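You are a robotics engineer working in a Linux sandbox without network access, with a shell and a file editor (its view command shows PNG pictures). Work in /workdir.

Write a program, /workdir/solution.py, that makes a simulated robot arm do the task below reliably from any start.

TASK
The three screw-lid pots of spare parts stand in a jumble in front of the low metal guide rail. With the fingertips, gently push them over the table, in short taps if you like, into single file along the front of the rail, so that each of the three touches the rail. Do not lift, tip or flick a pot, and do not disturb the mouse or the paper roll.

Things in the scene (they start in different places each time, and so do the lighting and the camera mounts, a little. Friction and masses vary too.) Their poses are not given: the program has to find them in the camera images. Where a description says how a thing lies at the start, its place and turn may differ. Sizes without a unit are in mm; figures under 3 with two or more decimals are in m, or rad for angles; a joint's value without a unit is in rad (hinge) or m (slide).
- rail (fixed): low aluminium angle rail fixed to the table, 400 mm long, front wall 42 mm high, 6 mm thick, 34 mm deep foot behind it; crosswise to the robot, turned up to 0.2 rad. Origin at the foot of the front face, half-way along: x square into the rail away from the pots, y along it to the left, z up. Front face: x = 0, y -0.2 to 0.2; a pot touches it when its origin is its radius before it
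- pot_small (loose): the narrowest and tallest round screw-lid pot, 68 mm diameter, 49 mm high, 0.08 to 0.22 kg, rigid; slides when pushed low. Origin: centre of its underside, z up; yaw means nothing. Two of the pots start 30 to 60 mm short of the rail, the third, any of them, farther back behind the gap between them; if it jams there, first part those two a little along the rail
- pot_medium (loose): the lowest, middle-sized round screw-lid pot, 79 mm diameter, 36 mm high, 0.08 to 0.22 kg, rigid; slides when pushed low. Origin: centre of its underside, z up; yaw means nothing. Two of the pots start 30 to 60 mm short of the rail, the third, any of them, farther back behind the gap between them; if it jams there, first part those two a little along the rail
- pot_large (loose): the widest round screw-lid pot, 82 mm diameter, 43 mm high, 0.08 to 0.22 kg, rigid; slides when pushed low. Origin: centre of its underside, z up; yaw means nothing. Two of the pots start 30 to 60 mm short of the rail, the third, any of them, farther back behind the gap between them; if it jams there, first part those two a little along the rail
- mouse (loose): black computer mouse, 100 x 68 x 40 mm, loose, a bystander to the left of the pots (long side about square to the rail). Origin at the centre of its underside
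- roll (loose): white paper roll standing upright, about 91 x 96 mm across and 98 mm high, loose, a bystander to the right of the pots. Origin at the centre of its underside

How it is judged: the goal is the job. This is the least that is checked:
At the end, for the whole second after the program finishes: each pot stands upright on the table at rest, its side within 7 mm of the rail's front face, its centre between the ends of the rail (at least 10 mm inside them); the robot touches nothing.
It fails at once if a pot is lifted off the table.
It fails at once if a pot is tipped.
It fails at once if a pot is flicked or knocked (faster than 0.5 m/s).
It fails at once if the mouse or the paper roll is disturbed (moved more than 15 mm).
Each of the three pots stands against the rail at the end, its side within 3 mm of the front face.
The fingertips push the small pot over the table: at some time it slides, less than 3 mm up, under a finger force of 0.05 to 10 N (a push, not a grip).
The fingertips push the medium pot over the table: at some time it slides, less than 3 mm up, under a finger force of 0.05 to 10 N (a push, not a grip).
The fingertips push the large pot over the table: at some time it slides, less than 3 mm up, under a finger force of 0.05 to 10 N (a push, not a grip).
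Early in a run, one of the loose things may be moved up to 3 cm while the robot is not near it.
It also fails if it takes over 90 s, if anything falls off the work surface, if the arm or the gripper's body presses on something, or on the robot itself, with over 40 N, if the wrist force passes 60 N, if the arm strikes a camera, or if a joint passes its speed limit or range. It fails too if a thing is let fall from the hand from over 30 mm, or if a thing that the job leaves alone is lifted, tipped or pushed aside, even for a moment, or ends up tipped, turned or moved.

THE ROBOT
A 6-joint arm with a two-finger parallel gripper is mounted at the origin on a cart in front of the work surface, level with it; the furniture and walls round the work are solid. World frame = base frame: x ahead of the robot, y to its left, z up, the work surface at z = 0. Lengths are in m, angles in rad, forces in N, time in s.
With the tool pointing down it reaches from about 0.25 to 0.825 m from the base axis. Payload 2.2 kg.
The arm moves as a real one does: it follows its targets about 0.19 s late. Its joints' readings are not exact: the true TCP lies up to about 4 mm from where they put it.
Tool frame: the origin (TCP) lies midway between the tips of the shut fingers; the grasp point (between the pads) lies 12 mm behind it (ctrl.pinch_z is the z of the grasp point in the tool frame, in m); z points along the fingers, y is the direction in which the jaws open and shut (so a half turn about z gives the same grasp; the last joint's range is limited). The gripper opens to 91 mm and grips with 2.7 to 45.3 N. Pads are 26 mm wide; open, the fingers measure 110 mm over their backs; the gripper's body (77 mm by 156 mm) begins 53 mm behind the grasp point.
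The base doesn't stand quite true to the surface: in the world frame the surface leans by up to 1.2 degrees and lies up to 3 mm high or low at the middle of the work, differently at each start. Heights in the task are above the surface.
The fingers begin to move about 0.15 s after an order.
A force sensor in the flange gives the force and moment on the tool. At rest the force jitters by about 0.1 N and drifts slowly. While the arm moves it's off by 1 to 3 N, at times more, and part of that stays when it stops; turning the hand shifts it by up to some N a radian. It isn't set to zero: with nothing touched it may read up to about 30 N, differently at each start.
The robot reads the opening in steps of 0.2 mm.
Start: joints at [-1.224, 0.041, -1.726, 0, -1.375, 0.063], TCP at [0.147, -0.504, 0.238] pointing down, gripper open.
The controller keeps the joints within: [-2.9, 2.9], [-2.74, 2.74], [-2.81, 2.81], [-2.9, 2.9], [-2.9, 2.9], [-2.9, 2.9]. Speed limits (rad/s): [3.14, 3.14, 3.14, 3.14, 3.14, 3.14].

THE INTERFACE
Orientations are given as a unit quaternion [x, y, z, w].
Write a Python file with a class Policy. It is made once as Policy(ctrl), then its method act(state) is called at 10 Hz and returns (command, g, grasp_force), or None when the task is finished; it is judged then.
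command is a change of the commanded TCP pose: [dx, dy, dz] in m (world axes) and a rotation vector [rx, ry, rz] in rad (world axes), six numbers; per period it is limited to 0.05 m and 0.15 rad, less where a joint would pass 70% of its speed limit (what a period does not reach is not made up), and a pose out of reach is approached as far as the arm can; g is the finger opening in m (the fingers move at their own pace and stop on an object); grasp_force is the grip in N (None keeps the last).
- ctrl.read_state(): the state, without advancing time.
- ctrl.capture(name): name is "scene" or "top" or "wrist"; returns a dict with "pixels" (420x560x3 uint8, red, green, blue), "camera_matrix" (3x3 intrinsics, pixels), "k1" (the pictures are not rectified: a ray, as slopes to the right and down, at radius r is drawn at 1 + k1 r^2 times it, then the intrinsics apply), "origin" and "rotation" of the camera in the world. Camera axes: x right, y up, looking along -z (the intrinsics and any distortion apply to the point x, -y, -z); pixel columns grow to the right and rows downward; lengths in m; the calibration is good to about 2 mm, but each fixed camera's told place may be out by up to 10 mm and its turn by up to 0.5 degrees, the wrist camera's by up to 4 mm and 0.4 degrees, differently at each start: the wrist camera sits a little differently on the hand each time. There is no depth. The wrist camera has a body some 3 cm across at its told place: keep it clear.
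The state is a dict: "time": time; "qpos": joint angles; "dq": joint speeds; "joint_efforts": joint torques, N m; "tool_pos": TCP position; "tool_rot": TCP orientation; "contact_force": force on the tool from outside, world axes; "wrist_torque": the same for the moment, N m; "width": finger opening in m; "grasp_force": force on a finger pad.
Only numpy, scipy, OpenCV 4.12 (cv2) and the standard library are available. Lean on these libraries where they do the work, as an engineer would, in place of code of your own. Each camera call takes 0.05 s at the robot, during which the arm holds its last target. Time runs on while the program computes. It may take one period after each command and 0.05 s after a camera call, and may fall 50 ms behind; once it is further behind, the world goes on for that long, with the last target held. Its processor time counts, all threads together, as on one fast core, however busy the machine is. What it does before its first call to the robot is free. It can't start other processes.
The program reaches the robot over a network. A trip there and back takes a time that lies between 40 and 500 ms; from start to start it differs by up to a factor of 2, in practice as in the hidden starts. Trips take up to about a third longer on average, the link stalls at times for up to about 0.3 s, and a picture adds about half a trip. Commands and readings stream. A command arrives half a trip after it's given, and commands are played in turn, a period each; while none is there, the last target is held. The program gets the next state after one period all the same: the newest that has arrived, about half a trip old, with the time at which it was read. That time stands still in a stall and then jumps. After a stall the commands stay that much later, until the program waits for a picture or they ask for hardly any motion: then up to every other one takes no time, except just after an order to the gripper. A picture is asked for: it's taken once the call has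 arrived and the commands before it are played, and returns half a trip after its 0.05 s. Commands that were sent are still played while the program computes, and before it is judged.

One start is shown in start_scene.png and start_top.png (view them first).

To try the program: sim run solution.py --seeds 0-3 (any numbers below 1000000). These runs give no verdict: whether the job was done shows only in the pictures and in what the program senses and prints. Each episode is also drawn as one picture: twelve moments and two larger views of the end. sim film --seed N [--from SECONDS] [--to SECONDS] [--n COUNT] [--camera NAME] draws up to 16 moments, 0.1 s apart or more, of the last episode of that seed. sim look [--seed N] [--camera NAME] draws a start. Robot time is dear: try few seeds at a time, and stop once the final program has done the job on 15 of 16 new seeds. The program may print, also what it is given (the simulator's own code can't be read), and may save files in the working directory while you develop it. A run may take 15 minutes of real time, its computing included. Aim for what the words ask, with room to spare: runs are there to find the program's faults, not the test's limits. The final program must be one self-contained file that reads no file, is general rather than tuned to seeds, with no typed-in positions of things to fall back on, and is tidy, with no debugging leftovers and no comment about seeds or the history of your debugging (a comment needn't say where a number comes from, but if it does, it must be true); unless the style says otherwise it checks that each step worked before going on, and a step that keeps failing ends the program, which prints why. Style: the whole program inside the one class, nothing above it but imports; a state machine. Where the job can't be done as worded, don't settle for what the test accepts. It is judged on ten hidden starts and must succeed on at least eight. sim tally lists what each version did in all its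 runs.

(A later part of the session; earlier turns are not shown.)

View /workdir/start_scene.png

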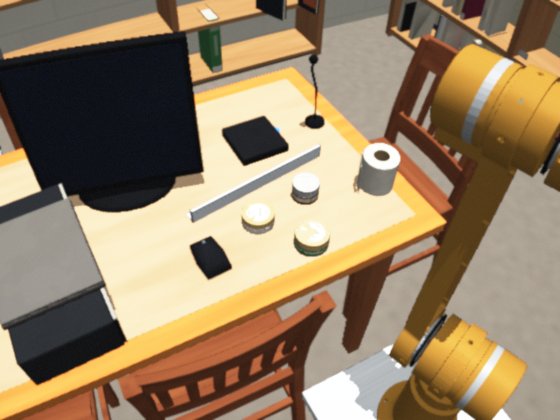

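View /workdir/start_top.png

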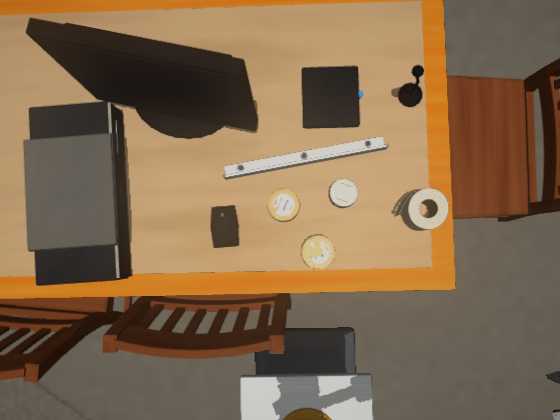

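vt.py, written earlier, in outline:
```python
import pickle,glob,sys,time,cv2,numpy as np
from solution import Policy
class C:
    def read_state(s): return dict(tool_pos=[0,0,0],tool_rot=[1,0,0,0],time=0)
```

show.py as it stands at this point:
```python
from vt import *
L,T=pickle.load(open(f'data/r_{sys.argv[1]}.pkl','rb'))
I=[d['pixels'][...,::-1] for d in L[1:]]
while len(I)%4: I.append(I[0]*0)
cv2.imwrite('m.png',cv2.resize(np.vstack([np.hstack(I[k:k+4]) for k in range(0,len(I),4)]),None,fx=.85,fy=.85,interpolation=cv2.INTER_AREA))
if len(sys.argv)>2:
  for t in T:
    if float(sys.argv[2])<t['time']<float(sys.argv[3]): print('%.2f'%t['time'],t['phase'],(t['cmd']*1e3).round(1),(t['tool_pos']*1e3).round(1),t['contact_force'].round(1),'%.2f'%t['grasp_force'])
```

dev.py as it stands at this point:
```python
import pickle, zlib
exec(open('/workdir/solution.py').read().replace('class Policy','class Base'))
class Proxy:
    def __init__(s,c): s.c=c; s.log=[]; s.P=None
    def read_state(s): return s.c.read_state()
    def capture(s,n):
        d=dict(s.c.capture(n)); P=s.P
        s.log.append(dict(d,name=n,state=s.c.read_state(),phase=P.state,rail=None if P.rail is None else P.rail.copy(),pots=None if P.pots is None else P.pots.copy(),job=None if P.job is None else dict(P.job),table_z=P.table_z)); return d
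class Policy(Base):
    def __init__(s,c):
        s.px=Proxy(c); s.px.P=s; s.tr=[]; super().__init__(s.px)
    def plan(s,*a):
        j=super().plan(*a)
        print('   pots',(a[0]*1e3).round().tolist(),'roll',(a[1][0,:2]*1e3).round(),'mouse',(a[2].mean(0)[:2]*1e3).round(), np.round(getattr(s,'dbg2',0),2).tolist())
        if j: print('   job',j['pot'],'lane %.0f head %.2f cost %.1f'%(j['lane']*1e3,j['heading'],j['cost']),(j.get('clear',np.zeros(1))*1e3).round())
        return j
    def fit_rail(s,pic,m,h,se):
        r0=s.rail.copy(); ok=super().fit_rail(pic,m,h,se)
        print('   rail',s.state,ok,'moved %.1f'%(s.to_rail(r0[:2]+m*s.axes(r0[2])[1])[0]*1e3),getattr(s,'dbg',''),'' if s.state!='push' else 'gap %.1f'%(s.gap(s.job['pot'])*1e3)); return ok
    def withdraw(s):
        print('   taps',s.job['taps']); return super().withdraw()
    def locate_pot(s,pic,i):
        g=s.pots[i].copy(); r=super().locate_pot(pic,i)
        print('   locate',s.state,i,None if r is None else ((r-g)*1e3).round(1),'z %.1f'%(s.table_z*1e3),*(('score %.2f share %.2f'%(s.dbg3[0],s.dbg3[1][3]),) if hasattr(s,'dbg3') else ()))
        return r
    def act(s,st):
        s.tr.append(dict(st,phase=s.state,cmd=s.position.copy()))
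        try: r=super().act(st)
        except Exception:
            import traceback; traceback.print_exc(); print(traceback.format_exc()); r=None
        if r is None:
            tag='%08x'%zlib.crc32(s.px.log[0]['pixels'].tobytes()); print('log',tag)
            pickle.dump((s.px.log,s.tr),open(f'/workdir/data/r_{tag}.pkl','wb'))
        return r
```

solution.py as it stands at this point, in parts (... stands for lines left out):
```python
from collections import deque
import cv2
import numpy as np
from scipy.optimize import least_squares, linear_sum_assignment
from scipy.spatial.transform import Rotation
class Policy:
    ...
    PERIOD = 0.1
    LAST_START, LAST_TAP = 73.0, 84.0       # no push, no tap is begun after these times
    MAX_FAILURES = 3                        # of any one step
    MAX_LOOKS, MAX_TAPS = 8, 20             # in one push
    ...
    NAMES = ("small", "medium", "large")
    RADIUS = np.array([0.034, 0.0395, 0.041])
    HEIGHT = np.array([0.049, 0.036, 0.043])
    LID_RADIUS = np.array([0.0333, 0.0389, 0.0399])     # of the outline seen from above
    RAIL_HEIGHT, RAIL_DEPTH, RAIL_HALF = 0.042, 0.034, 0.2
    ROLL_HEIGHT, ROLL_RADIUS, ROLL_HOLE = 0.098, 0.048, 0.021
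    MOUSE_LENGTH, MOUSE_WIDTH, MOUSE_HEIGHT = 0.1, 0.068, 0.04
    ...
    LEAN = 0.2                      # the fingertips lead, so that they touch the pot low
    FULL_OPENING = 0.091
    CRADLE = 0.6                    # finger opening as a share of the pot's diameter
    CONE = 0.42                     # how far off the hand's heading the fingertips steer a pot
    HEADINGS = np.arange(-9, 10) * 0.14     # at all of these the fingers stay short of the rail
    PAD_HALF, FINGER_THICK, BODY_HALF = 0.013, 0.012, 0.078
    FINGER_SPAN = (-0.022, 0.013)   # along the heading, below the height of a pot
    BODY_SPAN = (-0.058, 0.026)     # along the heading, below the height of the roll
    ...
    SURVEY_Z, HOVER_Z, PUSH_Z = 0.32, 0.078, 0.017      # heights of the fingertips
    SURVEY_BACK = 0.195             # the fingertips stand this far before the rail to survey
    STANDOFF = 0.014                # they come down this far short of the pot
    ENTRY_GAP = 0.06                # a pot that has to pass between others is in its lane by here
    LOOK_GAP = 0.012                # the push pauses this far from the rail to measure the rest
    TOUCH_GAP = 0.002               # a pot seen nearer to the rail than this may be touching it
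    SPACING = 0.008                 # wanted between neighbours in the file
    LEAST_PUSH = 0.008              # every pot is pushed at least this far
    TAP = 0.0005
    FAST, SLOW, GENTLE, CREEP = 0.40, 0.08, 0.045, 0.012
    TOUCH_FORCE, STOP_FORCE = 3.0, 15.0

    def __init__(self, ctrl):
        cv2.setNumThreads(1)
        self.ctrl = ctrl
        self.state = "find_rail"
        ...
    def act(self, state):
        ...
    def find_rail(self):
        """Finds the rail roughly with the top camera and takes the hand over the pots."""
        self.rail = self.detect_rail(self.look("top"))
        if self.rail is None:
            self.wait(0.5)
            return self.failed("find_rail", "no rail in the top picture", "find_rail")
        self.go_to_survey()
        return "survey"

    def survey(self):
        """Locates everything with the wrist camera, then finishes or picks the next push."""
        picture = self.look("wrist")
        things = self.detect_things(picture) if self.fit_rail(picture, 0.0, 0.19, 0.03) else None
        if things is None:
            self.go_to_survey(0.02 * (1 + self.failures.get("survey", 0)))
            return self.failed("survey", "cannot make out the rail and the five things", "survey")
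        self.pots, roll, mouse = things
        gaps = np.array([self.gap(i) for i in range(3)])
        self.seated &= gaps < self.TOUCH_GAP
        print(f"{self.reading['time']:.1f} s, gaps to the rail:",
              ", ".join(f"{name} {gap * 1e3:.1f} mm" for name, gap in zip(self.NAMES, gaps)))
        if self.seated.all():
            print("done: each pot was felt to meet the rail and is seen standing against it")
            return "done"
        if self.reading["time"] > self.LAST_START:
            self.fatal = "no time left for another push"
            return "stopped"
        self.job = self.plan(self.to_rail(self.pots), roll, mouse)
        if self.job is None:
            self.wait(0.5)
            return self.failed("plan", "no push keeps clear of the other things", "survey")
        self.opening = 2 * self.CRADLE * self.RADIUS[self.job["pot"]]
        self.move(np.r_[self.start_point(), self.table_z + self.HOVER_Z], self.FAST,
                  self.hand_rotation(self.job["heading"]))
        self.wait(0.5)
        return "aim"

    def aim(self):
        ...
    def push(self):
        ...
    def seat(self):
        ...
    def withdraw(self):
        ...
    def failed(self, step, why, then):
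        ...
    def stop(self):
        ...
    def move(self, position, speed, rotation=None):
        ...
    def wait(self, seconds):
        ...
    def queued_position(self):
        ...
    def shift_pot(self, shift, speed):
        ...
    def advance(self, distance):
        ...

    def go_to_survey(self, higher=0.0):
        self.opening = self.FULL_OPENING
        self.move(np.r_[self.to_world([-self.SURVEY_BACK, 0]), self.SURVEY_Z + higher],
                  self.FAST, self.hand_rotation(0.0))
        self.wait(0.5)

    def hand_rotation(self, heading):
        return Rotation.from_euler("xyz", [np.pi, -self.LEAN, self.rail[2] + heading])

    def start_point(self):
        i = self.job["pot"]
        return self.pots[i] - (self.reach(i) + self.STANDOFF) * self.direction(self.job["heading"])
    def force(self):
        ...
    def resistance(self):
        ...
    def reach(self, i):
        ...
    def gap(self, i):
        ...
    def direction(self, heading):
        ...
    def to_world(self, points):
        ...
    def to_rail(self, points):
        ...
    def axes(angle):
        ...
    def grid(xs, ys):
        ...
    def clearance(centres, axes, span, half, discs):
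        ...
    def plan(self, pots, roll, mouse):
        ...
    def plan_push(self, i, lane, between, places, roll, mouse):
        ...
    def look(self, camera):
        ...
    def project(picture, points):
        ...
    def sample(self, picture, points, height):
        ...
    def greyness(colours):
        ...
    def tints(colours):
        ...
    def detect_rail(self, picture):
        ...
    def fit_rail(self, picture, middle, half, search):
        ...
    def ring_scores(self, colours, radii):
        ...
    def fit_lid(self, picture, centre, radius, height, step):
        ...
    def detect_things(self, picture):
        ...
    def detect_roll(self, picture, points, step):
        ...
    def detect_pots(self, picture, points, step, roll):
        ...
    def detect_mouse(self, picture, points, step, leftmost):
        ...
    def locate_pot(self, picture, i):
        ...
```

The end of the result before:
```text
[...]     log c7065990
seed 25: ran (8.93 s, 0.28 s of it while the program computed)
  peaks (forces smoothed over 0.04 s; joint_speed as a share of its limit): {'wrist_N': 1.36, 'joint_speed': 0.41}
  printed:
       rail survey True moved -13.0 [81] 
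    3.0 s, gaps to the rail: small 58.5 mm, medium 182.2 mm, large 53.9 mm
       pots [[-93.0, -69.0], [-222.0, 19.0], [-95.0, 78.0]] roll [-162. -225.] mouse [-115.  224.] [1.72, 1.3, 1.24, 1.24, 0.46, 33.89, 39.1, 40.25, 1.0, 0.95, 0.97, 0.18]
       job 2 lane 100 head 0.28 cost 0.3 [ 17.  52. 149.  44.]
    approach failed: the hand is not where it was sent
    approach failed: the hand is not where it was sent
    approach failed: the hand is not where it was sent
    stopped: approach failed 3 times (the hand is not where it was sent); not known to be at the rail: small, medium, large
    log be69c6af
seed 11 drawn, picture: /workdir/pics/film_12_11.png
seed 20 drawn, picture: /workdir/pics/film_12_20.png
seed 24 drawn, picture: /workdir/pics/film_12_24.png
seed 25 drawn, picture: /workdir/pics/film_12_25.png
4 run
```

```bash
cd /workdir; python3 - <<'E'
from vt import *
for f in sorted(glob.glob('data/r_*')):
    L,T=pickle.load(open(f,'rb')); print(f)
    for d in L[1:6]:
        t=[t for t in T if t['time']<=d['state']['time']-.05][-1]
        print('  ',d['phase'],round(d['state']['time'],2),((d['state']['tool_pos']-t['cmd'])*1e3).round(1))
L,T=pickle.load(open('data/r_03e819ab.pkl','rb'))
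for t in T[:55]: print('%.2f'%t['time'],t['phase'],(t['cmd']*1e3).round(1),(t['tool_pos']*1e3).round(1),t['dq'].round(2))
E
```

```text
data/r_01ac0cd9.pkl
   survey 3.42 [-0.1 -0.5  0.7]
   aim 5.42 [ 0.6 -0.3  1.5]
   push 8.8 [-0.3  0.  -0.4]
   push 11.12 [-0.3  0.  -0.5]
   survey 17.97 [ 0.  -0.2 -1.7]
data/r_03e819ab.pkl
   survey 3.04 [ -6.2 -11.3  -1. ]
   aim 5.06 [ -5.2 -10.8   0.2]
   aim 6.07 [ -6.  -11.1  -0.9]
   aim 7.05 [ -6.  -11.1  -0.9]
data/r_399c23ff.pkl
   survey 3.07 [ -7.4 -12.4  -1.3]
   aim 5.0 [ -6.2 -12.2  -0.2]
   push 8.82 [-0.3 -0.6 -0.5]
   push 11.09 [-0.4  0.1 -0.5]
   survey 17.77 [-0.5  0.6 -1.3]
data/r_61aeed77.pkl
   survey 3.27 [-0.1 -0.6  0.7]
   aim 5.3 [ 0.5 -0.6  1.4]
   push 9.01 [ 0.1 -0.4  0.8]
   push 11.34 [ 0.2 -0.5  0.9]
   survey 17.37 [ 0.  -0.2  0.3]
data/r_9f8d2060.pkl
   survey 2.71 [-10.8 -15.8  -2. ]
   aim 4.59 [ -9.7 -15.2  -0.8]
   push 8.48 [-0.6 -0.1 -0.8]
   push 10.45 [-0.6 -0.2 -0.8]
   survey 16.3 [-0.6 -0.3 -1.3]
data/r_a031643e.pkl
   survey 3.09 [ -9.9 -16.7  -1.7]
   aim 5.0 [ -9.1 -16.2  -0.8]
   push 9.13 [-0.4  0.6 -0.6]
   push 11.28 [-0.4 -0.2 -0.6]
   survey 17.18 [-0.5 -0.1 -1.2]
data/r_be69c6af.pkl
   survey 3.01 [-5.5 -9.  -0.7]
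   aim 4.93 [-4.7 -8.8  0.2]
   aim 5.84 [-5.2 -8.7 -0.5]
   aim 6.76 [-5.2 -8.7 -0.5]
data/r_c7065990.pkl
   survey 3.18 [ -5.9 -12.5  -0.8]
   aim 5.12 [ -5.1 -11.8   0.1]
   aim 6.08 [ -5.7 -12.2  -0.8]
   aim 7.0 [ -5.7 -12.2  -0.8]
0.00 find_rail [ 146.9 -503.6  237.6] [ 146.9 -503.6  237.6] [ 0. -0.  0. -0. -0. -0.]
0.49 survey [ 150.1 -498.   238.6] [ 146.9 -503.6  237.6] [ 0. -0. -0. -0. -0. -0.]
0.63 survey [ 159.1 -482.2  241.2] [ 146.9 -503.6  237.6] [ 0. -0.  0.  0.  0.  0.]
0.72 survey [ 173.2 -457.7  245.2] [ 146.9 -503.6  237.6] [ 0. -0. -0.  0.  0. -0.]
0.81 survey [ 191.3 -425.9  250.5] [ 146.9 -503.6  237.9] [-0.   -0.03  0.   -0.   -0.   -0.  ]
0.93 survey [ 212.9 -388.3  256.7] [ 148.9 -502.8  242.1] [ 0.1  -0.15 -0.06  0.    0.   -0.05]
1.03 survey [ 236.9 -346.3  263.7] [ 155.2 -492.1  245.1] [ 0.26 -0.35 -0.32  0.   -0.   -0.08]
1.12 survey [ 262.6 -301.4  271.1] [ 164.2 -476.4  247.1] [ 0.38 -0.5  -0.41  0.05  0.   -0.1 ]
1.18 survey [ 289.1 -255.1  278.8] [ 174.1 -460.4  249.9] [ 0.5  -0.6  -0.47  0.04 -0.   -0.09]
1.32 survey [ 315.6 -208.7  286.5] [ 199.8 -419.9  257.5] [ 0.74 -0.74 -0.53  0.04 -0.07 -0.03]
1.39 survey [ 341.3 -163.8  293.9] [ 216.5 -391.9  262.5] [ 0.88 -0.77 -0.52  0.04 -0.09  0.  ]
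1.52 survey [ 365.4 -121.8  300.9] [ 247.7 -338.8  271.6] [ 0.99 -0.66 -0.39  0.01 -0.09  0.12]
1.63 survey [386.9 -84.2 307.1] [ 272.6 -296.3  278.5] [ 1.15 -0.56 -0.29 -0.   -0.08  0.22]
1.73 survey [405.1 -52.4 312.4] [ 297.3 -254.1  285.1] [ 1.28 -0.43 -0.18  0.   -0.05  0.31]
1.77 survey [419.1 -27.9 316.5] [ 307.8 -235.9  287.8] [ 1.32 -0.37 -0.13 -0.04 -0.04  0.34]
1.92 survey [428.1 -12.1 319.1] [ 341.5 -175.7  297.4] [ 1.34 -0.11 -0.   -0.12 -0.    0.4 ]
2.02 survey [431.3  -6.6 320. ] [ 360.4 -133.9  299.6] [ 1.22  0.    0.06 -0.13 -0.    0.36]
2.13 survey [431.3  -6.6 320. ] [382.  -91.7 306.5] [ 0.99  0.16  0.2  -0.12  0.09  0.27]
2.18 survey [431.3  -6.6 320. ] [390.5 -76.  309.4] [ 0.87  0.2   0.21 -0.11  0.09  0.23]
2.33 survey [431.3  -6.6 320. ] [409.3 -41.  315.2] [ 0.51  0.18  0.17 -0.07  0.06  0.11]
2.43 survey [431.3  -6.6 320. ] [417.2 -25.8 317.5] [ 0.24  0.1   0.09 -0.04  0.04  0.06]
2.52 survey [431.3  -6.6 320. ] [420.7 -20.8 318.5] [ 0.1   0.07  0.06 -0.04  0.03  0.03]
3.29 aim [433.9  -9.9 309.6] [425.3 -17.7 319. ] [ 0. -0.  0. -0. -0.  0.]
3.39 aim [440.5 -18.6 282.2] [425.3 -17.6 319. ] [ 0. -0.  0. -0. -0. -0.]
3.48 aim [450.  -31.  243.4] [425.3 -17.6 319. ] [ 0.  0.  0. -0. -0.  0.]
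3.60 aim [460.8 -45.2 199. ] [426.  -17.6 319. ] [-0.    0.02  0.    0.    0.08 -0.  ]
3.70 aim [471.6 -59.4 154.6] [430.4 -18.2 317.2] [-0.08  0.08 -0.09 -0.    0.27 -0.  ]
3.72 aim [481.  -71.8 115.8] [431.3 -18.7 315.7] [-0.1   0.1  -0.14  0.    0.31 -0.  ]
3.72 aim [487.7 -80.5  88.4] [431.3 -18.7 315.7] [-0.1   0.1  -0.14  0.    0.31 -0.  ]
4.01 aim [490.2 -83.8  78. ] [452.9 -45.3 232.3] [-0.22  0.39 -0.31  0.    0.59 -0.04]
4.10 aim [490.2 -83.8  78. ] [455.2 -51.5 212.2] [-0.1   0.17 -0.12 -0.    0.28 -0.03]
4.17 aim [490.2 -83.8  78. ] [457.7 -54.3 204.7] [-0.11  0.19 -0.09  0.    0.39 -0.02]
4.31 aim [490.2 -83.8  78. ] [469.1 -64.9 173.6] [-0.23  0.61 -0.17 -0.    0.77 -0.03]
4.35 aim [490.2 -83.8  78. ] [472.6 -69.3 159. ] [-0.23  0.67 -0.16 -0.    0.79 -0.02]
4.45 aim [490.2 -83.8  78. ] [479.5 -79.6 124.6] [-0.2   0.63 -0.09  0.    0.68 -0.01]
5.17 aim [490.2 -83.8  78. ] [484.6 -94.8  77.7] [-0.  0. -0. -0.  0. -0.]
5.28 aim [490.2 -83.8  78. ] [484.4 -94.9  77.4] [-0.  0. -0. -0.  0. -0.]
5.36 aim [490.2 -83.8  78. ] [484.3 -94.9  77.3] [-0.  0. -0. -0.  0. -0.]
5.46 aim [490.2 -83.8  78. ] [484.3 -94.9  77.2] [-0.  0. -0. -0.  0. -0.]
5.58 aim [490.2 -83.8  78. ] [484.2 -94.9  77.1] [ 0.  0. -0.  0.  0.  0.]
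6.17 aim [490.2 -83.8  78. ] [484.2 -94.9  77.1] [-0. -0. -0. -0.  0.  0.]
6.28 aim [490.2 -83.8  78. ] [484.2 -94.9  77.1] [ 0. -0.  0. -0. -0. -0.]
6.38 aim [490.2 -83.8  78. ] [484.2 -94.9  77.1] [-0.  0. -0.  0.  0. -0.]
6.48 aim [490.2 -83.8  78. ] [484.2 -94.9  77.1] [-0.  0.  0. -0. -0.  0.]
6.56 aim [490.2 -83.8  78. ] [484.2 -94.9  77.1] [ 0. -0.  0.  0.  0. -0.]
7.17 aim [490.2 -83.8  78. ] [484.2 -94.9  77.1] [-0.  0. -0.  0. -0.  0.]
7.28 aim [490.2 -83.8  78. ] [484.2 -94.9  77.1] [-0.  0.  0. -0. -0. -0.]
7.38 aim [490.2 -83.8  78. ] [484.2 -94.9  77.1] [ 0. -0. -0. -0.  0.  0.]
7.43 aim [490.2 -83.8  78. ] [484.2 -94.9  77.1] [-0.  0. -0.  0.  0. -0.]
7.57 aim [490.2 -83.8  78. ] [484.2 -94.9  77.1] [ 0.  0. -0.  0.  0. -0.]
```

```bash
cd /workdir; python3 - <<'E'
s=open('solution.py').read()
def rep(a,b):
    global s
    assert s.count(a)==1,a
    s=s.replace(a,b)
rep("FAST, SLOW, GENTLE, CREEP = 0.40, 0.08, 0.045, 0.012","FAST, SLOW, GENTLE, CREEP = 0.32, 0.08, 0.045, 0.012    # mean speeds; the peaks are half more")
rep('''        self.opening = 2 * self.CRADLE * self.RADIUS[self.job["pot"]]
        self.move(np.r_[self.start_point(), self.table_z + self.HOVER_Z], self.FAST,
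                  self.hand_rotation(self.job["heading"]))
        self.wait(0.5)
        return "aim"
''','''        self.go_to_hover()
        return "aim"
''')
rep('''            self.wait(0.5)
            return self.failed("approach"''','''            if np.abs(self.reading["dq"]).max() < 0.02:     # at rest, so some motion was dropped
                self.position = np.array(self.reading["tool_pos"])
                self.rotation = Rotation.from_quat(self.reading["tool_rot"])
            self.go_to_hover()
            return self.failed("approach"''')
rep('''    def hand_rotation(''','''    def go_to_hover(self):
        self.opening = 2 * self.CRADLE * self.RADIUS[self.job["pot"]]
        self.move(np.r_[self.start_point(), self.table_z + self.HOVER_Z], self.FAST,
                  self.hand_rotation(self.job["heading"]))
        self.wait(0.5)

    def hand_rotation(''')
open('solution.py','w').write(s)
E
sim run dev.py --seeds 11,24,25
```

```text
seed 11: ran (51.38 s, 1.26 s of it while the program computed)
  peaks (forces smoothed over 0.04 s; joint_speed as a share of its limit): {'wrist_N': 5.92, 'joint_speed': 0.37}
  printed:
       rail survey True moved -10.0 [81] 
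    3.5 s, gaps to the rail: small 178.0 mm, medium 51.7 mm, large 33.2 mm
       pots [[-212.0, -5.0], [-91.0, 81.0], [-74.0, -69.0]] roll [-130. -228.] mouse [-111.  219.] [1.75, 1.19, 1.0, 1.01, 0.5, 33.58, 38.45, 40.2, 0.96, 0.98, 0.78, 0.22]
       job 2 lane -76 head -0.14 cost 0.1 [30. 76. 35. 80.]
       locate aim 2 [0.3 1.4] z -2.7 score 0.92 share 0.92
       locate push 2 [-5.4 -1.4] z -2.8 score 1.01 share 0.99
       rail push True moved -0.4 [81] gap 17.4
       locate push 2 [-0.8 -0.8] z -2.4 score 1.11 share 0.98
       rail push True moved 0.0 [81] gap 1.7
      the large pot met the rail at 4.6 N
       taps 5
       rail survey True moved -0.5 [81] 
    18.5 s, gaps to the rail: small 179.3 mm, medium 52.3 mm, large 0.3 mm
       pots [[-213.0, -6.0], [-92.0, 80.0], [-41.0, -83.0]] roll [-132. -232.] mouse [-112.  219.] [1.69, 1.22, 1.0, 1.26, 0.56, 33.72, 38.62, 40.46, 0.95, 0.98, 0.94, 0.21]
       job 1 lane 80 head 0.00 cost 0.0 [ 31.  58. 186.  54.]
       locate aim 1 [1.5 2.3] z -5.5 score 0.99 share 0.98
       locate push 1 [-5.9 -3.1] z -4.7 score 0.86 share 0.98
       rail push True moved -0.5 [81] gap 17.8
       locate push 1 [ 0.1 -0. ] z -4.4 score 0.94 share 0.97
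       rail push True moved 0.2 [81] gap 0.7
      the medium pot met the rail at 5.0 N
       taps 3
       rail survey True moved 0.7 [81] 
    32.4 s, gaps to the rail: small 180.3 mm, medium 0.1 mm, large 0.5 mm
       pots [[-214.0, -9.0], [-40.0, 73.0], [-42.0, -86.0]] roll [-132. -235.] mouse [-112.  218.] [1.7, 1.23, 1.08, 1.28, 0.54, 33.87, 38.92, 40.72, 0.95, 0.97, 0.93, 0.2]
       job 0 lane -5 head 0.00 cost 0.2 [ 11. 145. 103. 143.]
       locate aim 0 [0.5 2.3] z -4.6 score 1.20 share 1.00
       locate push 0 [-6.  -2.9] z -4.0 score 1.21 share 0.99
       locate push 0 [-0.1 -0.1] z -3.4 score 1.18 share 0.96
       rail push True moved 0.2 [81] gap 11.9
       locate push 0 [0.  0.1] z -3.4 score 1.23 share 0.97
       rail push True moved 0.0 [74] gap 1.0
      the small pot met the rail at 3.8 N
       taps 3
       rail survey True moved 0.1 [80] 
    49.8 s, gaps to the rail: small 0.9 mm, medium 0.2 mm, large 0.6 mm
    done: each pot was felt to meet the rail and is seen standing against it
    log 03e819ab
seed 24: ran (48.79 s, 1.49 s of it while the program computed)
  peaks (forces smoothed over 0.04 s; joint_speed as a share of its limit): {'wrist_N': 5.37, 'joint_speed': 0.41}
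  printed:
       rail survey True moved -11.2 [81] 
    3.7 s, gaps to the rail: small 49.9 mm, medium 39.7 mm, large 166.4 mm
       pots [[-84.0, 67.0], [-79.0, -78.0], [-207.0, -26.0]] roll [-151. -241.] mouse [-148.  212.] [1.71, 1.21, 1.08, 1.08, 0.53, 34.09, 38.96, 39.92, 1.0, 1.0, 0.98, 0.19]
       job 1 lane -96 head -0.28 cost 0.4 [16. 83. 41. 89.]
       locate aim 1 [-1.  -1.2] z -0.3 score 0.98 share 1.00
       locate push 1 [1.1 0.1] z 0.4 score 1.06 share 0.99
       rail push True moved 0.3 [69] gap 10.6
       locate push 1 [ 0.1 -0.3] z 0.8 score 1.06 share 1.00
       rail push True moved 0.2 [81] gap 0.7
      the medium pot met the rail at 3.8 N
       taps 3
       rail survey True moved -1.4 [81] 
    16.6 s, gaps to the rail: small 49.7 mm, medium -0.2 mm, large 166.1 mm
       pots [[-84.0, 68.0], [-39.0, -95.0], [-207.0, -24.0]] roll [-151. -240.] mouse [-148.  213.] [1.71, 1.21, 1.23, 1.06, 0.54, 34.02, 39.27, 39.9, 1.0, 0.93, 0.98, 0.19]
       job 0 lane 74 head 0.14 cost 0.1 [ 31.  71. 170.  72.]
       locate aim 0 [-0.4 -0.1] z 3.7 score 1.15 share 1.00
       locate push 0 [ 0.  -0.1] z 3.9 score 1.19 share 1.00
       rail push True moved 0.8 [81] gap 11.2
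       locate push 0 [0.3 0.1] z 4.0 score 1.21 share 1.00
       rail push True moved 0.1 [76] gap 0.7
      the small pot met the rail at 5.4 N
       taps 3
       rail survey True moved 0.1 [76] 
    29.6 s, gaps to the rail: small 0.4 mm, medium -0.5 mm, large 164.5 mm
       pots [[-34.0, 74.0], [-39.0, -95.0], [-205.0, -24.0]] roll [-150. -238.] mouse [-147.  212.] [1.72, 1.15, 1.19, 1.02, 0.53, 33.84, 38.97, 39.6, 0.89, 0.95, 0.97, 0.2]
       job 2 lane -8 head 0.14 cost 0.2 [ 15. 136.  91. 131.]
       locate aim 2 [-1.6  1.1] z 0.5 score 0.94 share 0.96
       locate push 2 [0.5 0.2] z 1.9 score 0.93 share 0.99
       locate push 2 [-0.  0.] z 3.1 score 1.15 share 0.99
       rail push True moved -1.1 [74] gap 13.1
       locate push 2 [0.1 0. ] z 3.4 score 1.21 share 0.99
       rail push True moved 0.1 [76] gap 0.8
      the large pot met the rail at 4.6 N
       taps 4
       rail survey True moved -0.9 [76] 
    47.2 s, gaps to the rail: small 0.5 mm, medium -0.4 mm, large -0.0 mm
    done: each pot was felt to meet the rail and is seen standing against it
    log c7065990
seed 25: ran (49.01 s, 1.46 s of it while the program computed)
  peaks (forces smoothed over 0.04 s; joint_speed as a share of its limit): {'wrist_N': 5.46, 'joint_speed': 0.37}
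  printed:
       rail survey True moved -13.1 [81] 
    3.2 s, gaps to the rail: small 58.6 mm, medium 182.3 mm, large 53.9 mm
       pots [[-93.0, -69.0], [-222.0, 19.0], [-95.0, 78.0]] roll [-162. -225.] mouse [-115.  224.] [1.72, 1.3, 1.24, 1.23, 0.48, 33.88, 39.08, 40.22, 1.0, 0.92, 0.98, 0.18]
       job 2 lane 100 head 0.28 cost 0.3 [ 17.  52. 149.  44.]
       locate aim 2 [-0.5 -1. ] z 0.8 score 0.99 share 0.99
       locate push 2 [-3.9 -1.4] z 0.0 score 0.95 share 0.87
       rail push True moved -0.2 [64] gap 16.1
       locate push 2 [ 0.4 -0.1] z -0.1 score 1.01 share 0.85
       rail push True moved -0.2 [81] gap 0.9
      the large pot met the rail at 5.7 N
       taps 4
       rail survey True moved 0.4 [81] 
    17.6 s, gaps to the rail: small 58.7 mm, medium 182.3 mm, large -0.2 mm
       pots [[-93.0, -68.0], [-222.0, 20.0], [-41.0, 101.0]] roll [-162. -223.] mouse [-114.  225.] [1.7, 1.3, 1.24, 1.24, 0.47, 33.91, 39.21, 40.33, 1.0, 0.93, 1.0, 0.18]
       job 0 lane -68 head -0.14 cost 0.0 [34. 83. 38. 88.]
       locate aim 0 [-1.3 -0.3] z 1.6 score 1.19 share 1.00
       locate push 0 [-4.  -0.3] z 0.8 score 1.26 share 1.00
       rail push True moved 0.0 [81] gap 16.0
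       locate push 0 [0.1 0.9] z 0.5 score 1.29 share 1.00
       rail push True moved -0.2 [81] gap 1.1
      the small pot met the rail at 5.2 N
       taps 3
       rail survey True moved -1.0 [76] 
    31.2 s, gaps to the rail: small 0.4 mm, medium 182.0 mm, large -0.1 mm
       pots [[-34.0, -67.0], [-222.0, 20.0], [-41.0, 101.0]] roll [-162. -223.] mouse [-114.  225.] [1.74, 1.33, 1.24, 1.23, 0.46, 33.78, 39.13, 40.28, 0.98, 0.92, 0.99, 0.18]
       job 1 lane 13 head 0.00 cost 0.1 [ 19. 130. 111. 124.]
       locate aim 1 [-0.3  0.2] z 1.2 score 1.11 share 0.97
       locate push 1 [-3.9 -0.1] z 0.3 score 1.07 share 0.97
       locate push 1 [0.2 0. ] z -0.2 score 1.29 share 1.00
       rail push True moved 0.0 [76] gap 11.8
       locate push 1 [ 0.1 -0. ] z -0.3 score 1.27 share 1.00
       rail push True moved -0.1 [77] gap 1.1
      the medium pot met the rail at 3.7 N
       taps 2
       rail survey True moved -0.4 [76] 
    47.4 s, gaps to the rail: small 0.4 mm, medium 0.3 mm, large -0.2 mm
    done: each pot was felt to meet the rail and is seen standing against it
    log be69c6af
seed 11 drawn, picture: /workdir/pics/film_15_11.png
seed 24 drawn, picture: /workdir/pics/film_15_24.png
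seed 25 drawn, picture: /workdir/pics/film_15_25.png
3 run
```

```bash
cd /workdir; cat > stressA.py <<'E'
exec(open('/workdir/dev.py').read().replace('class Policy(Base)','class Dev(Base)'))
class Policy(Dev):
    SPACING=0.035
E
cat > stressB.py <<'E'
exec(open('/workdir/dev.py').read().replace('class Policy(Base)','class Dev(Base)'))
class Policy(Dev):
    def plan(s,pots,roll,mouse):
        r,m,l=np.argsort(pots[:,1])
        for i,d in ((l,-.006),(r,.006)):
            if not s.pushed[i]: return s.plan_push(i,pots[i,1]+d,False,pots,roll,mouse)
        return super().plan(pots,roll,mouse)
E
sim run stressA.py --seeds 15; sim run stressB.py --seeds 23
cat > dist.py <<'E'
from vt import *
for f in (sys.argv[1:] or sorted(glob.glob('data/r_*'))):
    L,T=pickle.load(open(f,'rb')); P=Policy(C()); P.rail=P.detect_rail(L[0]); r0=P.rail.copy()
    try:
        a=P.detect_things(L[0]); A=np.vstack([a[0],P.to_world(a[1][0,:2]),P.to_world(a[2].mean(0)[:2])])
    except Exception: print(f,'top failed'); continue
    S=[d for d in L if d['phase']=='survey']; out=[]
    for d in (S[0],S[-1]):
        P.fit_rail(d,0,.19,.03); b=P.detect_things(d); out.append(np.vstack([b[0],P.to_world(b[1][0,:2]),P.to_world(b[2].mean(0)[:2])]))
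    D=np.array([out[0][np.linalg.norm(out[0]-p,axis=1).argmin()]-p for p in A]); D-=np.median(D,0)
    print(f,'top->survey',(np.linalg.norm(D,axis=1)*1e3).round(),'roll,mouse first->last',(np.linalg.norm(out[1]-out[0],axis=1)[3:]*1e3).round(1))
E
python3 dist.py
```

```text
seed 15: ran (50.93 s, 1.12 s of it while the program computed)
  peaks (forces smoothed over 0.04 s; joint_speed as a share of its limit): {'wrist_N': 6.79, 'joint_speed': 0.4}
  printed:
       rail survey True moved -1.0 [81] 
    3.6 s, gaps to the rail: small 50.7 mm, medium 43.3 mm, large 175.1 mm
       pots [[-85.0, -73.0], [-83.0, 66.0], [-216.0, 11.0]] roll [-142. -222.] mouse [-135.  228.] [1.77, 1.19, 1.14, 0.99, 0.48, 33.53, 38.88, 40.0, 1.0, 1.0, 0.92, 0.34]
       job 1 lane 129 head 0.70 cost 1.3 [ 16.  50. 106.  35.]
       locate aim 1 [ 0.3 -1.2] z 0.9 score 1.05 share 0.97
       locate push 1 [-2.4 -0.8] z 2.7 score 0.97 share 1.00
       rail push True moved -0.3 [60] gap 14.6
       locate push 1 [0.1 0.8] z 3.0 score 1.07 share 1.00
       rail push True moved 0.0 [67] gap 1.0
      the medium pot met the rail at 5.2 N
       taps 4
       rail survey True moved 2.3 [81] 
    18.1 s, gaps to the rail: small 50.2 mm, medium -0.3 mm, large 173.5 mm
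       pots [[-84.0, -71.0], [-39.0, 131.0], [-215.0, 12.0]] roll [-141. -219.] mouse [-133.  228.] [1.79, 1.18, 1.21, 0.96, 0.5, 33.32, 39.17, 39.68, 1.0, 0.98, 0.88, 0.35]
       job 0 lane -81 head -0.28 cost 0.2 [32. 78. 32. 77.]
       locate aim 0 [ 1.7 -1.1] z 0.3 score 1.16 share 1.00
       locate push 0 [-1.8  1.5] z 0.2 score 1.17 share 1.00
       rail push True moved -1.2 [81] gap 15.3
       locate push 0 [ 0.  -0.1] z 0.2 score 1.25 share 1.00
       rail push True moved -0.1 [81] gap 1.0
      the small pot met the rail at 5.6 N
       taps 4
       rail survey True moved 2.1 [76] 
    31.9 s, gaps to the rail: small -0.1 mm, medium -0.0 mm, large 175.0 mm
       pots [[-34.0, -80.0], [-39.0, 132.0], [-216.0, 13.0]] roll [-142. -220.] mouse [-133.  230.] [1.78, 1.14, 1.22, 0.96, 0.48, 33.57, 39.41, 39.98, 0.89, 0.98, 0.9, 0.34]
       job 2 lane 23 head 0.00 cost 0.1 [ 41. 123. 115. 119.]
       locate aim 2 [1.3 0. ] z 0.9 score 1.09 share 0.99
       locate push 2 [-2.3  1. ] z 1.8 score 1.06 share 1.00
       locate push 2 [0.1 0.1] z 2.1 score 1.10 share 0.96
       rail push True moved -0.3 [81] gap 12.2
       locate push 2 [ 0.1 -0. ] z 2.3 score 1.14 share 0.97
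       rail push True moved -0.0 [81] gap 0.9
      the large pot met the rail at 5.1 N
       taps 4
       rail survey True moved 2.2 [76] 
    49.4 s, gaps to the rail: small -0.2 mm, medium -0.1 mm, large -0.2 mm
    done: each pot was felt to meet the rail and is seen standing against it
    log bca41aa3
seed 15 drawn, picture: /workdir/pics/film_16_15.png
1 run
seed 23: ran (73.84 s, 1.48 s of it while the program computed)
  peaks (forces smoothed over 0.04 s; joint_speed as a share of its limit): {'wrist_N': 36.48, 'joint_speed': 0.42}
  printed:
       rail survey True moved 0.2 [81] 
    3.1 s, gaps to the rail: small 198.0 mm, medium 42.5 mm, large 39.9 mm
       locate aim 1 [0.2 0.4] z 5.4 score 1.03 share 0.93
       locate push 1 [-4.9 -2. ] z 6.3 score 1.08 share 0.88
       rail push True moved 0.9 [81] gap 15.7
       locate push 1 [ 0.6 -0.3] z 6.5 score 1.14 share 0.87
       rail push True moved 0.1 [81] gap 0.3
      the medium pot met the rail at 5.2 N
       taps 2
       rail survey True moved 1.3 [81] 
    15.4 s, gaps to the rail: small 194.5 mm, medium -0.2 mm, large 38.7 mm
       locate aim 2 [0.6 1. ] z 7.8 score 0.95 share 0.91
       locate push 2 [-4.1 -2.7] z 8.2 score 1.13 share 0.96
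       rail push True moved -0.0 [81] gap 15.7
       locate push 2 [0.2 0.1] z 8.4 score 1.19 share 0.95
       rail push True moved -0.0 [81] gap 0.9
      the large pot met the rail at 6.0 N
       taps 4
       rail survey True moved 1.2 [81] 
    29.2 s, gaps to the rail: small 193.6 mm, medium -0.4 mm, large 0.1 mm
       pots [[-228.0, 3.0], [-39.0, 72.0], [-41.0, -67.0]] roll [-135. -228.] mouse [-121.  221.] [1.64, 1.24, 1.2, 1.32, 0.52, 33.73, 38.8, 40.42, 1.0, 1.0, 0.98, 0.24]
       job 1 lane 87 head 1.26 cost 2.0 [ 12. 107. 150.  61.]
       locate aim 1 [5.9 0.6] z 5.9 score 1.12 share 0.96
       locate push 1 [ 2.3 -3.6] z 7.2 score 1.10 share 0.97
       rail push True moved -3.3 [68] gap 0.1
    seat failed: the medium pot met no rail
       taps 20
       rail survey True moved 5.7 [81] 
    54.8 s, gaps to the rail: small 194.2 mm, medium -0.2 mm, large 0.2 mm
       pots [[-228.0, 1.0], [-39.0, 102.0], [-41.0, -69.0]] roll [-135. -229.] mouse [-123.  219.] [1.62, 1.25, 1.15, 1.32, 0.51, 33.83, 38.85, 40.51, 1.0, 0.97, 0.97, 0.23]
       job 0 lane 17 head 0.00 cost 0.2 [ 16. 123. 117. 122.]
       locate aim 0 [0.6 1.3] z 6.3 score 1.20 share 1.00
       locate push 0 [-4.5 -2.6] z 6.8 score 1.26 share 1.00
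       locate push 0 [-0.1  0.1] z 7.4 score 1.32 share 1.00
       rail push True moved -0.9 [81] gap 13.0
       locate push 0 [-0.  0.] z 7.4 score 1.36 share 0.98
       rail push True moved -0.0 [81] gap 1.1
      the small pot met the rail at 3.3 N
       taps 3
       rail survey True moved 1.4 [77] 
    72.2 s, gaps to the rail: small 0.4 mm, medium -0.2 mm, large 0.1 mm
    done: each pot was felt to meet the rail and is seen standing against it
    log 6a7103de
seed 23 drawn, picture: /workdir/pics/film_17_23.png
1 run
data/r_01ac0cd9.pkl top->survey [1. 1. 2. 4. 3.] roll,mouse first->last [0.2 0.1]
data/r_03e819ab.pkl top->survey [0. 2. 2. 3. 6.] roll,mouse first->last [1.6 0.5]
data/r_399c23ff.pkl top->survey [1. 1. 1. 3. 2.] roll,mouse first->last [0.1 1.4]
data/r_61aeed77.pkl top->survey [1. 1. 1. 2. 5.] roll,mouse first->last [1.5 0.1]
data/r_6a7103de.pkl top->survey [0. 3. 3. 6. 4.] roll,mouse first->last [0.1 0.2]
data/r_9f8d2060.pkl top->survey [3. 0. 3. 6. 3.] roll,mouse first->last [0.3 0.7]
data/r_a031643e.pkl top->survey [2. 0. 1. 1. 2.] roll,mouse first->last [0.1 0.1]
data/r_bca41aa3.pkl top->survey [1. 0. 1. 3. 2.] roll,mouse first->last [0.1 0.1]
data/r_be69c6af.pkl top->survey [1. 0. 1. 3. 3.] roll,mouse first->last [0.  1.4]
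data/r_c7065990.pkl top->survey [1. 1. 1. 2. 2.] roll,mouse first->last [0.1 0.2]
```

```bash
cd /workdir; python3 show.py 6a7103de 31 56 | awk 'NR<60 || NR%6==0 || NR>195'; sim film --seed 23 --from 31 --to 54 --n 12 --camera scene
```

```text
31.03 aim [587.9 -40.   86.4] [565.7 -38.1 126. ] [-29.3  11.4  -1.9] 0.00
31.14 aim [587.9 -40.   86.4] [574.2 -38.3 111.3] [-28.3  10.9  -1.6] 0.00
31.22 aim [587.9 -40.   86.4] [578.9 -38.5 103.2] [-29.   11.3  -1.1] 0.00
31.33 aim [587.9 -40.   86.4] [583.7 -38.6  94.6] [-28.8   9.8  -1.7] 0.00
31.41 aim [587.9 -40.   86.4] [585.7 -38.6  91.7] [-29.3  10.6  -1.1] 0.00
31.52 aim [587.9 -40.   86.4] [587.1 -39.   89.5] [-28.4  10.   -1.8] 0.00
32.14 push [589.4 -39.8  85.8] [587.9 -40.4  87.3] [-28.5  10.   -1.4] 0.00
32.23 push [592.2 -39.6  84.6] [588.  -40.4  87.3] [-29.1   9.8  -1.5] 0.00
32.33 push [593.8 -39.4  83.9] [588.  -40.4  87.3] [-28.9   9.9  -1.4] 0.00
32.43 push [593.8 -39.4  81.8] [588.4 -40.5  87.1] [-29.3  10.2  -1.5] 0.00
32.54 push [593.8 -39.4  76.2] [590.1 -40.7  86.5] [-29.8   9.7  -1.2] 0.00
32.62 push [593.8 -39.4  68.1] [591.7 -40.9  85.7] [-29.4   9.6  -0.8] 0.00
32.73 push [593.8 -39.4  58.5] [593.2 -41.   84.5] [-28.5  10.7  -1.6] 0.00
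32.83 push [593.8 -39.4  48.4] [594.  -41.1  82.3] [-28.9   9.2  -0.4] 0.00
32.94 push [593.8 -39.4  38.8] [595.6 -41.3  78.5] [-28.9   9.   -1.3] 0.00
33.03 push [593.8 -39.4  30.6] [597.6 -41.5  73.9] [-29.6  10.1  -0.7] 0.00
33.14 push [593.8 -39.4  25. ] [598.1 -41.5  64.9] [-29.    7.7  -2.1] 0.00
33.23 push [593.8 -39.4  22.9] [596.6 -40.9  55.5] [-29.2   9.2  -0.6] 0.00
33.33 push [593.8 -39.4  22.9] [595.1 -40.3  44. ] [-28.7   9.6  -1.8] 0.00
33.41 push [593.8 -39.4  22.9] [594.5 -40.   37.2] [-29.6  10.   -1.8] 0.00
33.52 push [594.4 -38.1  22.9] [594.  -39.8  29.3] [-29.    9.4  -0.9] 0.00
33.63 push [595.9 -35.   22.9] [593.9 -39.8  25.5] [-29.2  10.5  -1.1] 0.00
33.73 push [597.7 -31.3  22.9] [594.  -39.8  24.4] [-28.7   9.9  -1.6] 0.00
33.83 push [599.3 -28.1  22.9] [594.1 -39.6  24.2] [-28.3   9.9  -2.1] 0.00
33.92 push [599.9 -26.8  22.9] [594.2 -38.6  23.7] [-28.5  10.3  -1. ] 0.00
34.04 push [599.8 -25.2  22.9] [594.  -35.5  22.5] [-29.    9.8  -0.4] 0.00
34.13 push [599.7 -21.3  22.9] [593.8 -32.3  21.2] [-29.2   9.9  -1.5] 0.00
34.23 push [599.5 -16.6  22.9] [594.2 -29.3  20.4] [-28.8  10.4  -2. ] 0.00
34.33 push [599.4 -12.7  22.9] [596.5 -27.3  21.6] [-29.6  10.1  -0.9] 0.00
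34.43 push [599.3 -11.   22.9] [598.5 -25.2  22.6] [-29.2   9.3  -1.3] 0.00
34.52 push [599.3 -11.   22.9] [599.  -22.4  22.7] [-28.9   9.7  -1. ] 0.28
34.62 push [599.3 -11.   22.9] [599.5 -18.4  22.6] [-29.8   9.2  -1.6] 0.56
34.73 push [599.3 -11.   22.9] [600.1 -14.3  22.7] [-30.6   9.9  -1.6] 0.54
34.83 push [599.3 -11.   22.9] [600.5 -12.3  22.8] [-30.4   9.4  -1.3] 0.63
35.41 seat [599.6 -10.8  22.9] [600.4 -11.5  24.4] [-29.    9.9  -2. ] 0.00
35.52 seat [599.9 -10.5  22.9] [600.1 -11.5  24.1] [-29.4  10.2  -2.4] 0.00
35.61 seat [599.9 -10.5  22.9] [600.  -11.5  24. ] [-29.3  10.2  -2.4] 0.00
35.72 seat [599.9 -10.5  22.9] [599.9 -11.5  24. ] [-29.2   9.8  -2.7] 0.00
35.82 seat [599.9 -10.5  22.9] [599.9 -11.2  24. ] [-28.7   9.8  -2.3] 0.00
35.92 seat [599.9 -10.5  22.9] [599.9 -11.   24. ] [-29.1   9.3  -1.9] 0.00
36.00 seat [599.9 -10.5  22.9] [599.9 -11.   24. ] [-29.1   9.6  -2.5] 0.00
36.12 seat [599.9 -10.5  22.9] [599.9 -11.   24. ] [-28.8   9.5  -2.4] 0.00
36.22 seat [600.1 -10.3  22.9] [599.9 -11.   24. ] [-28.9   9.5  -2.4] 0.00
36.33 seat [600.4 -10.   22.9] [599.9 -11.   24. ] [-28.8   9.7  -2.5] 0.00
36.41 seat [600.4 -10.   22.9] [599.9 -11.   24. ] [-28.8   9.7  -2.4] 0.00
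36.52 seat [600.4 -10.   22.9] [599.9 -11.   24. ] [-28.9   9.8  -2.3] 0.00
36.62 seat [600.4 -10.   22.9] [599.9 -11.   24. ] [-28.8   9.5  -2.6] 0.00
36.71 seat [600.4 -10.   22.9] [599.9 -10.9  24. ] [-28.7   9.4  -2.3] 0.00
36.80 seat [600.4 -10.   22.9] [599.9 -10.6  24. ] [-28.7   9.3  -1.9] 0.00
36.92 seat [600.4 -10.   22.9] [599.7 -10.5  23.3] [-28.2   9.2  -2.1] 0.00
37.01 seat [600.7  -9.8  22.9] [599.5 -10.4  22.9] [-27.9   9.2  -1.8] 0.00
37.12 seat [601.   -9.6  22.9] [599.2 -10.4  22.7] [-28.9   9.   -1.3] 0.00
37.22 seat [601.   -9.6  22.9] [599.1 -10.4  22.6] [-29.5   9.1  -1.2] 0.00
37.33 seat [601.   -9.6  22.9] [600.1 -10.4  23.4] [-29.3  10.3  -1.8] 0.00
37.41 seat [601.   -9.6  22.9] [600.7 -10.5  23.6] [-29.   10.   -1.3] 0.04
37.51 seat [601.   -9.6  22.9] [600.9 -10.3  23.6] [-29.1  10.   -1.1] 0.23
37.62 seat [601.   -9.6  22.9] [600.8 -10.   23.6] [-29.1   9.8  -1.5] 0.20
37.72 seat [601.   -9.6  22.9] [600.9 -10.   23.6] [-29.3   9.7  -1.3] 0.25
37.82 seat [601.3  -9.3  22.9] [600.9 -10.   23.6] [-29.4   9.7  -1.5] 0.27
37.91 seat [601.6  -9.1  22.9] [600.9 -10.   23.7] [-29.2   9.6  -1.5] 0.29
38.50 seat [601.6  -9.1  22.9] [601.3  -9.6  23.5] [-31.7   9.   -0.6] 1.28
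39.12 seat [602.2  -8.6  22.9] [602.1  -9.   23.7] [-30.3   9.8  -1.8] 0.96
39.70 seat [602.7  -8.1  22.9] [602.2  -9.   23.7] [-30.5  10.   -2.2] 0.96
40.31 seat [603.3  -7.6  22.9] [603.2  -8.4  24. ] [-29.4   9.3  -2.8] 0.60
40.90 seat [603.3  -7.6  22.9] [603.3  -8.   23.6] [-30.2   9.7  -1.8] 0.86
41.51 seat [603.9  -7.2  22.9] [603.9  -7.8  23.9] [-30.3  10.   -2.3] 0.60
42.12 seat [604.5  -6.7  22.9] [604.1  -7.4  23.8] [-29.7   9.8  -1.9] 0.44
42.73 seat [605.   -6.2  22.9] [604.6  -6.9  23.7] [-30.1  10.   -1.6] 0.58
43.28 seat [605.   -6.2  22.9] [605.3  -6.4  23.8] [-30.    9.8  -1.9] 0.56
43.92 seat [605.6  -5.7  22.9] [605.3  -6.4  23.9] [-29.7   9.7  -1.6] 0.36
44.52 seat [606.2  -5.2  22.9] [605.7  -6.1  23.7] [-30.4   9.   -1.2] 0.59
45.11 seat [606.7  -4.8  22.9] [606.4  -5.5  23.8] [-30.1   9.3  -1.7] 0.49
45.72 seat [606.7  -4.8  22.9] [607.   -5.1  23.8] [-29.8   9.4  -2. ] 0.47
46.33 seat [607.3  -4.3  22.9] [607.1  -4.7  23.8] [-30.1   9.9  -2.2] 0.48
46.90 seat [607.9  -3.8  22.9] [607.3  -4.5  23.8] [-30.5   9.4  -2. ] 0.47
47.52 seat [608.5  -3.3  22.9] [608.   -4.1  23.8] [-29.6   9.5  -1.8] 0.35
48.12 seat [608.5  -3.3  22.9] [608.6  -3.8  23.8] [-29.    9.9  -1.7] 0.38
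48.71 seat [609.   -2.8  22.9] [608.6  -3.4  23.7] [-28.4   9.6  -1.5] 0.33
49.33 seat [609.6  -2.3  22.9] [609.2  -3.2  23.7] [-29.1   9.9  -1.2] 0.45
49.88 seat [610.2  -1.9  22.9] [609.9  -2.7  23.8] [-29.3   9.9  -1.5] 0.37
50.52 seat [610.2  -1.9  22.9] [610.5  -2.2  23.8] [-29.4   9.2  -2.3] 0.36
51.09 seat [610.8  -1.4  22.9] [610.5  -1.8  23.8] [-29.9   9.2  -1.9] 0.28
51.51 survey [608.6  -6.   23.3] [610.8  -1.7  23.7] [-30.4   9.2  -1.9] 0.39
51.61 survey [607.1  -9.2  23.6] [610.8  -1.7  23.7] [-30.    9.2  -1.9] 0.39
51.72 survey [606.4 -10.7  23.7] [610.8  -1.7  23.7] [-30.3   9.1  -2.1] 0.39
51.82 survey [606.4 -10.7  30.1] [610.9  -1.7  23.8] [-29.4   9.   -1.6] 0.00
51.89 survey [606.4 -10.7  45.4] [610.9  -2.5  23.8] [-29.9   9.7  -1.6] 0.00
52.01 survey [606.4 -10.7  63.6] [607.   -2.8  23.8] [-44.7  23.   10.2] 9.40
52.11 survey [606.4 -10.7  78.8] [602.   -0.8  24.5] [-58.3  31.2  13.8] 15.43
52.22 survey [606.4 -10.7  85.2] [599.3  -0.5  25.9] [-42.6  22.2 -13.3] 7.64
52.31 survey [604.9 -10.9  87.6] [598.5  -3.4  33. ] [-37.4  13.4 -10.3] 4.33
52.41 survey [600.6 -11.7  94.2] [599.3  -6.4  47.7] [-30.3   9.8  -2.4] 0.00
52.52 survey [594.  -12.8 104.6] [606.   -8.9  70.4] [-27.6  10.7   0.1] 0.00
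52.62 survey [585.3 -14.3 118.1] [607.  -10.   80.8] [-29.1  11.1  -1.4] 0.00
52.73 survey [574.9 -16.  134.2] [606.8 -11.   88.7] [-30.3  10.6  -0.9] 0.00
52.82 survey [563.2 -18.  152.3] [606.2 -12.1  97.5] [-28.7  10.1  -1.9] 0.00
52.92 survey [550.6 -20.1 171.9] [600.  -13.3 107.9] [-26.3  10.1  -1.6] 0.00
53.01 survey [537.5 -22.4 192.3] [593.3 -14.6 118.2] [-29.3  11.6  -2.5] 0.00
53.12 survey [524.2 -24.6 213. ] [582.9 -17.1 134.5] [-27.6  12.5  -0.7] 0.00
53.21 survey [511.  -26.8 233.4] [572.8 -19.9 150.3] [-27.2  10.4  -1.2] 0.00
53.29 survey [498.4 -29.  252.9] [562.8 -22.3 166. ] [-26.8  14.4  -1. ] 0.00
53.38 survey [486.8 -30.9 271. ] [551.1 -24.4 184.2] [-24.7  12.3  -0.8] 0.00
53.52 survey [476.4 -32.7 287.1] [532.4 -27.3 213.2] [-24.5  12.7  -1.4] 0.00
53.60 survey [467.7 -34.2 300.6] [522.4 -28.9 228.5] [-22.   13.1  -0.2] 0.00
53.72 survey [461.  -35.3 311. ] [507.4 -31.2 251.6] [-22.7  14.2  -2.9] 0.00
53.81 survey [456.7 -36.  317.7] [496.3 -33.  268.6] [-23.3  14.3  -0.3] 0.00
53.92 survey [455.2 -36.3 320. ] [483.5 -35.  287.9] [-20.4  12.8  -1.4] 0.00
54.02 survey [455.2 -36.3 320. ] [473.6 -36.4 300.7] [-22.6  14.5  -1.1] 0.00
54.12 survey [455.2 -36.3 320. ] [465.9 -37.5 309.3] [-20.1  14.2  -2. ] 0.00
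54.23 survey [455.2 -36.3 320. ] [459.5 -38.4 315.9] [-20.   14.6  -1.9] 0.00
54.32 survey [455.2 -36.3 320. ] [456.6 -38.7 318.6] [-19.9  13.2  -1.6] 0.00
54.40 survey [455.2 -36.3 320. ] [455.5 -38.4 319.4] [-19.6  14.   -1.1] 0.00
55.11 aim [452.1 -35.8 311.9] [455.4 -36.6 320.9] [-19.3  13.8  -2. ] 0.00
55.17 aim [443.6 -34.4 290.4] [455.4 -36.6 320.9] [-19.3  13.8  -1.9] 0.00
55.31 aim [431.4 -32.4 259.1] [455.4 -36.6 320.9] [-19.2  13.5  -2.1] 0.00
55.41 aim [416.9 -30.1 222.1] [455.  -36.4 321.8] [-20.   14.6  -0.4] 0.00
55.50 aim [401.7 -27.6 183.1] [452.7 -35.9 314. ] [-19.1  15.2  -0.7] 0.00
55.62 aim [387.2 -25.3 146.1] [443.5 -34.3 289.5] [-18.9  15.3  -2.8] 0.00
55.72 aim [374.9 -23.3 114.9] [432.2 -32.4 260. ] [-18.   16.5  -0.3] 0.00
55.80 aim [366.5 -21.9  93.3] [422.2 -30.7 233.6] [-19.6  15.3  -0.2] 0.00
55.91 aim [363.4 -21.4  85.2] [408.  -28.2 195.7] [-19.7  12.9  -3.6] 0.00
picture: /workdir/pics/part_0_23.png
```

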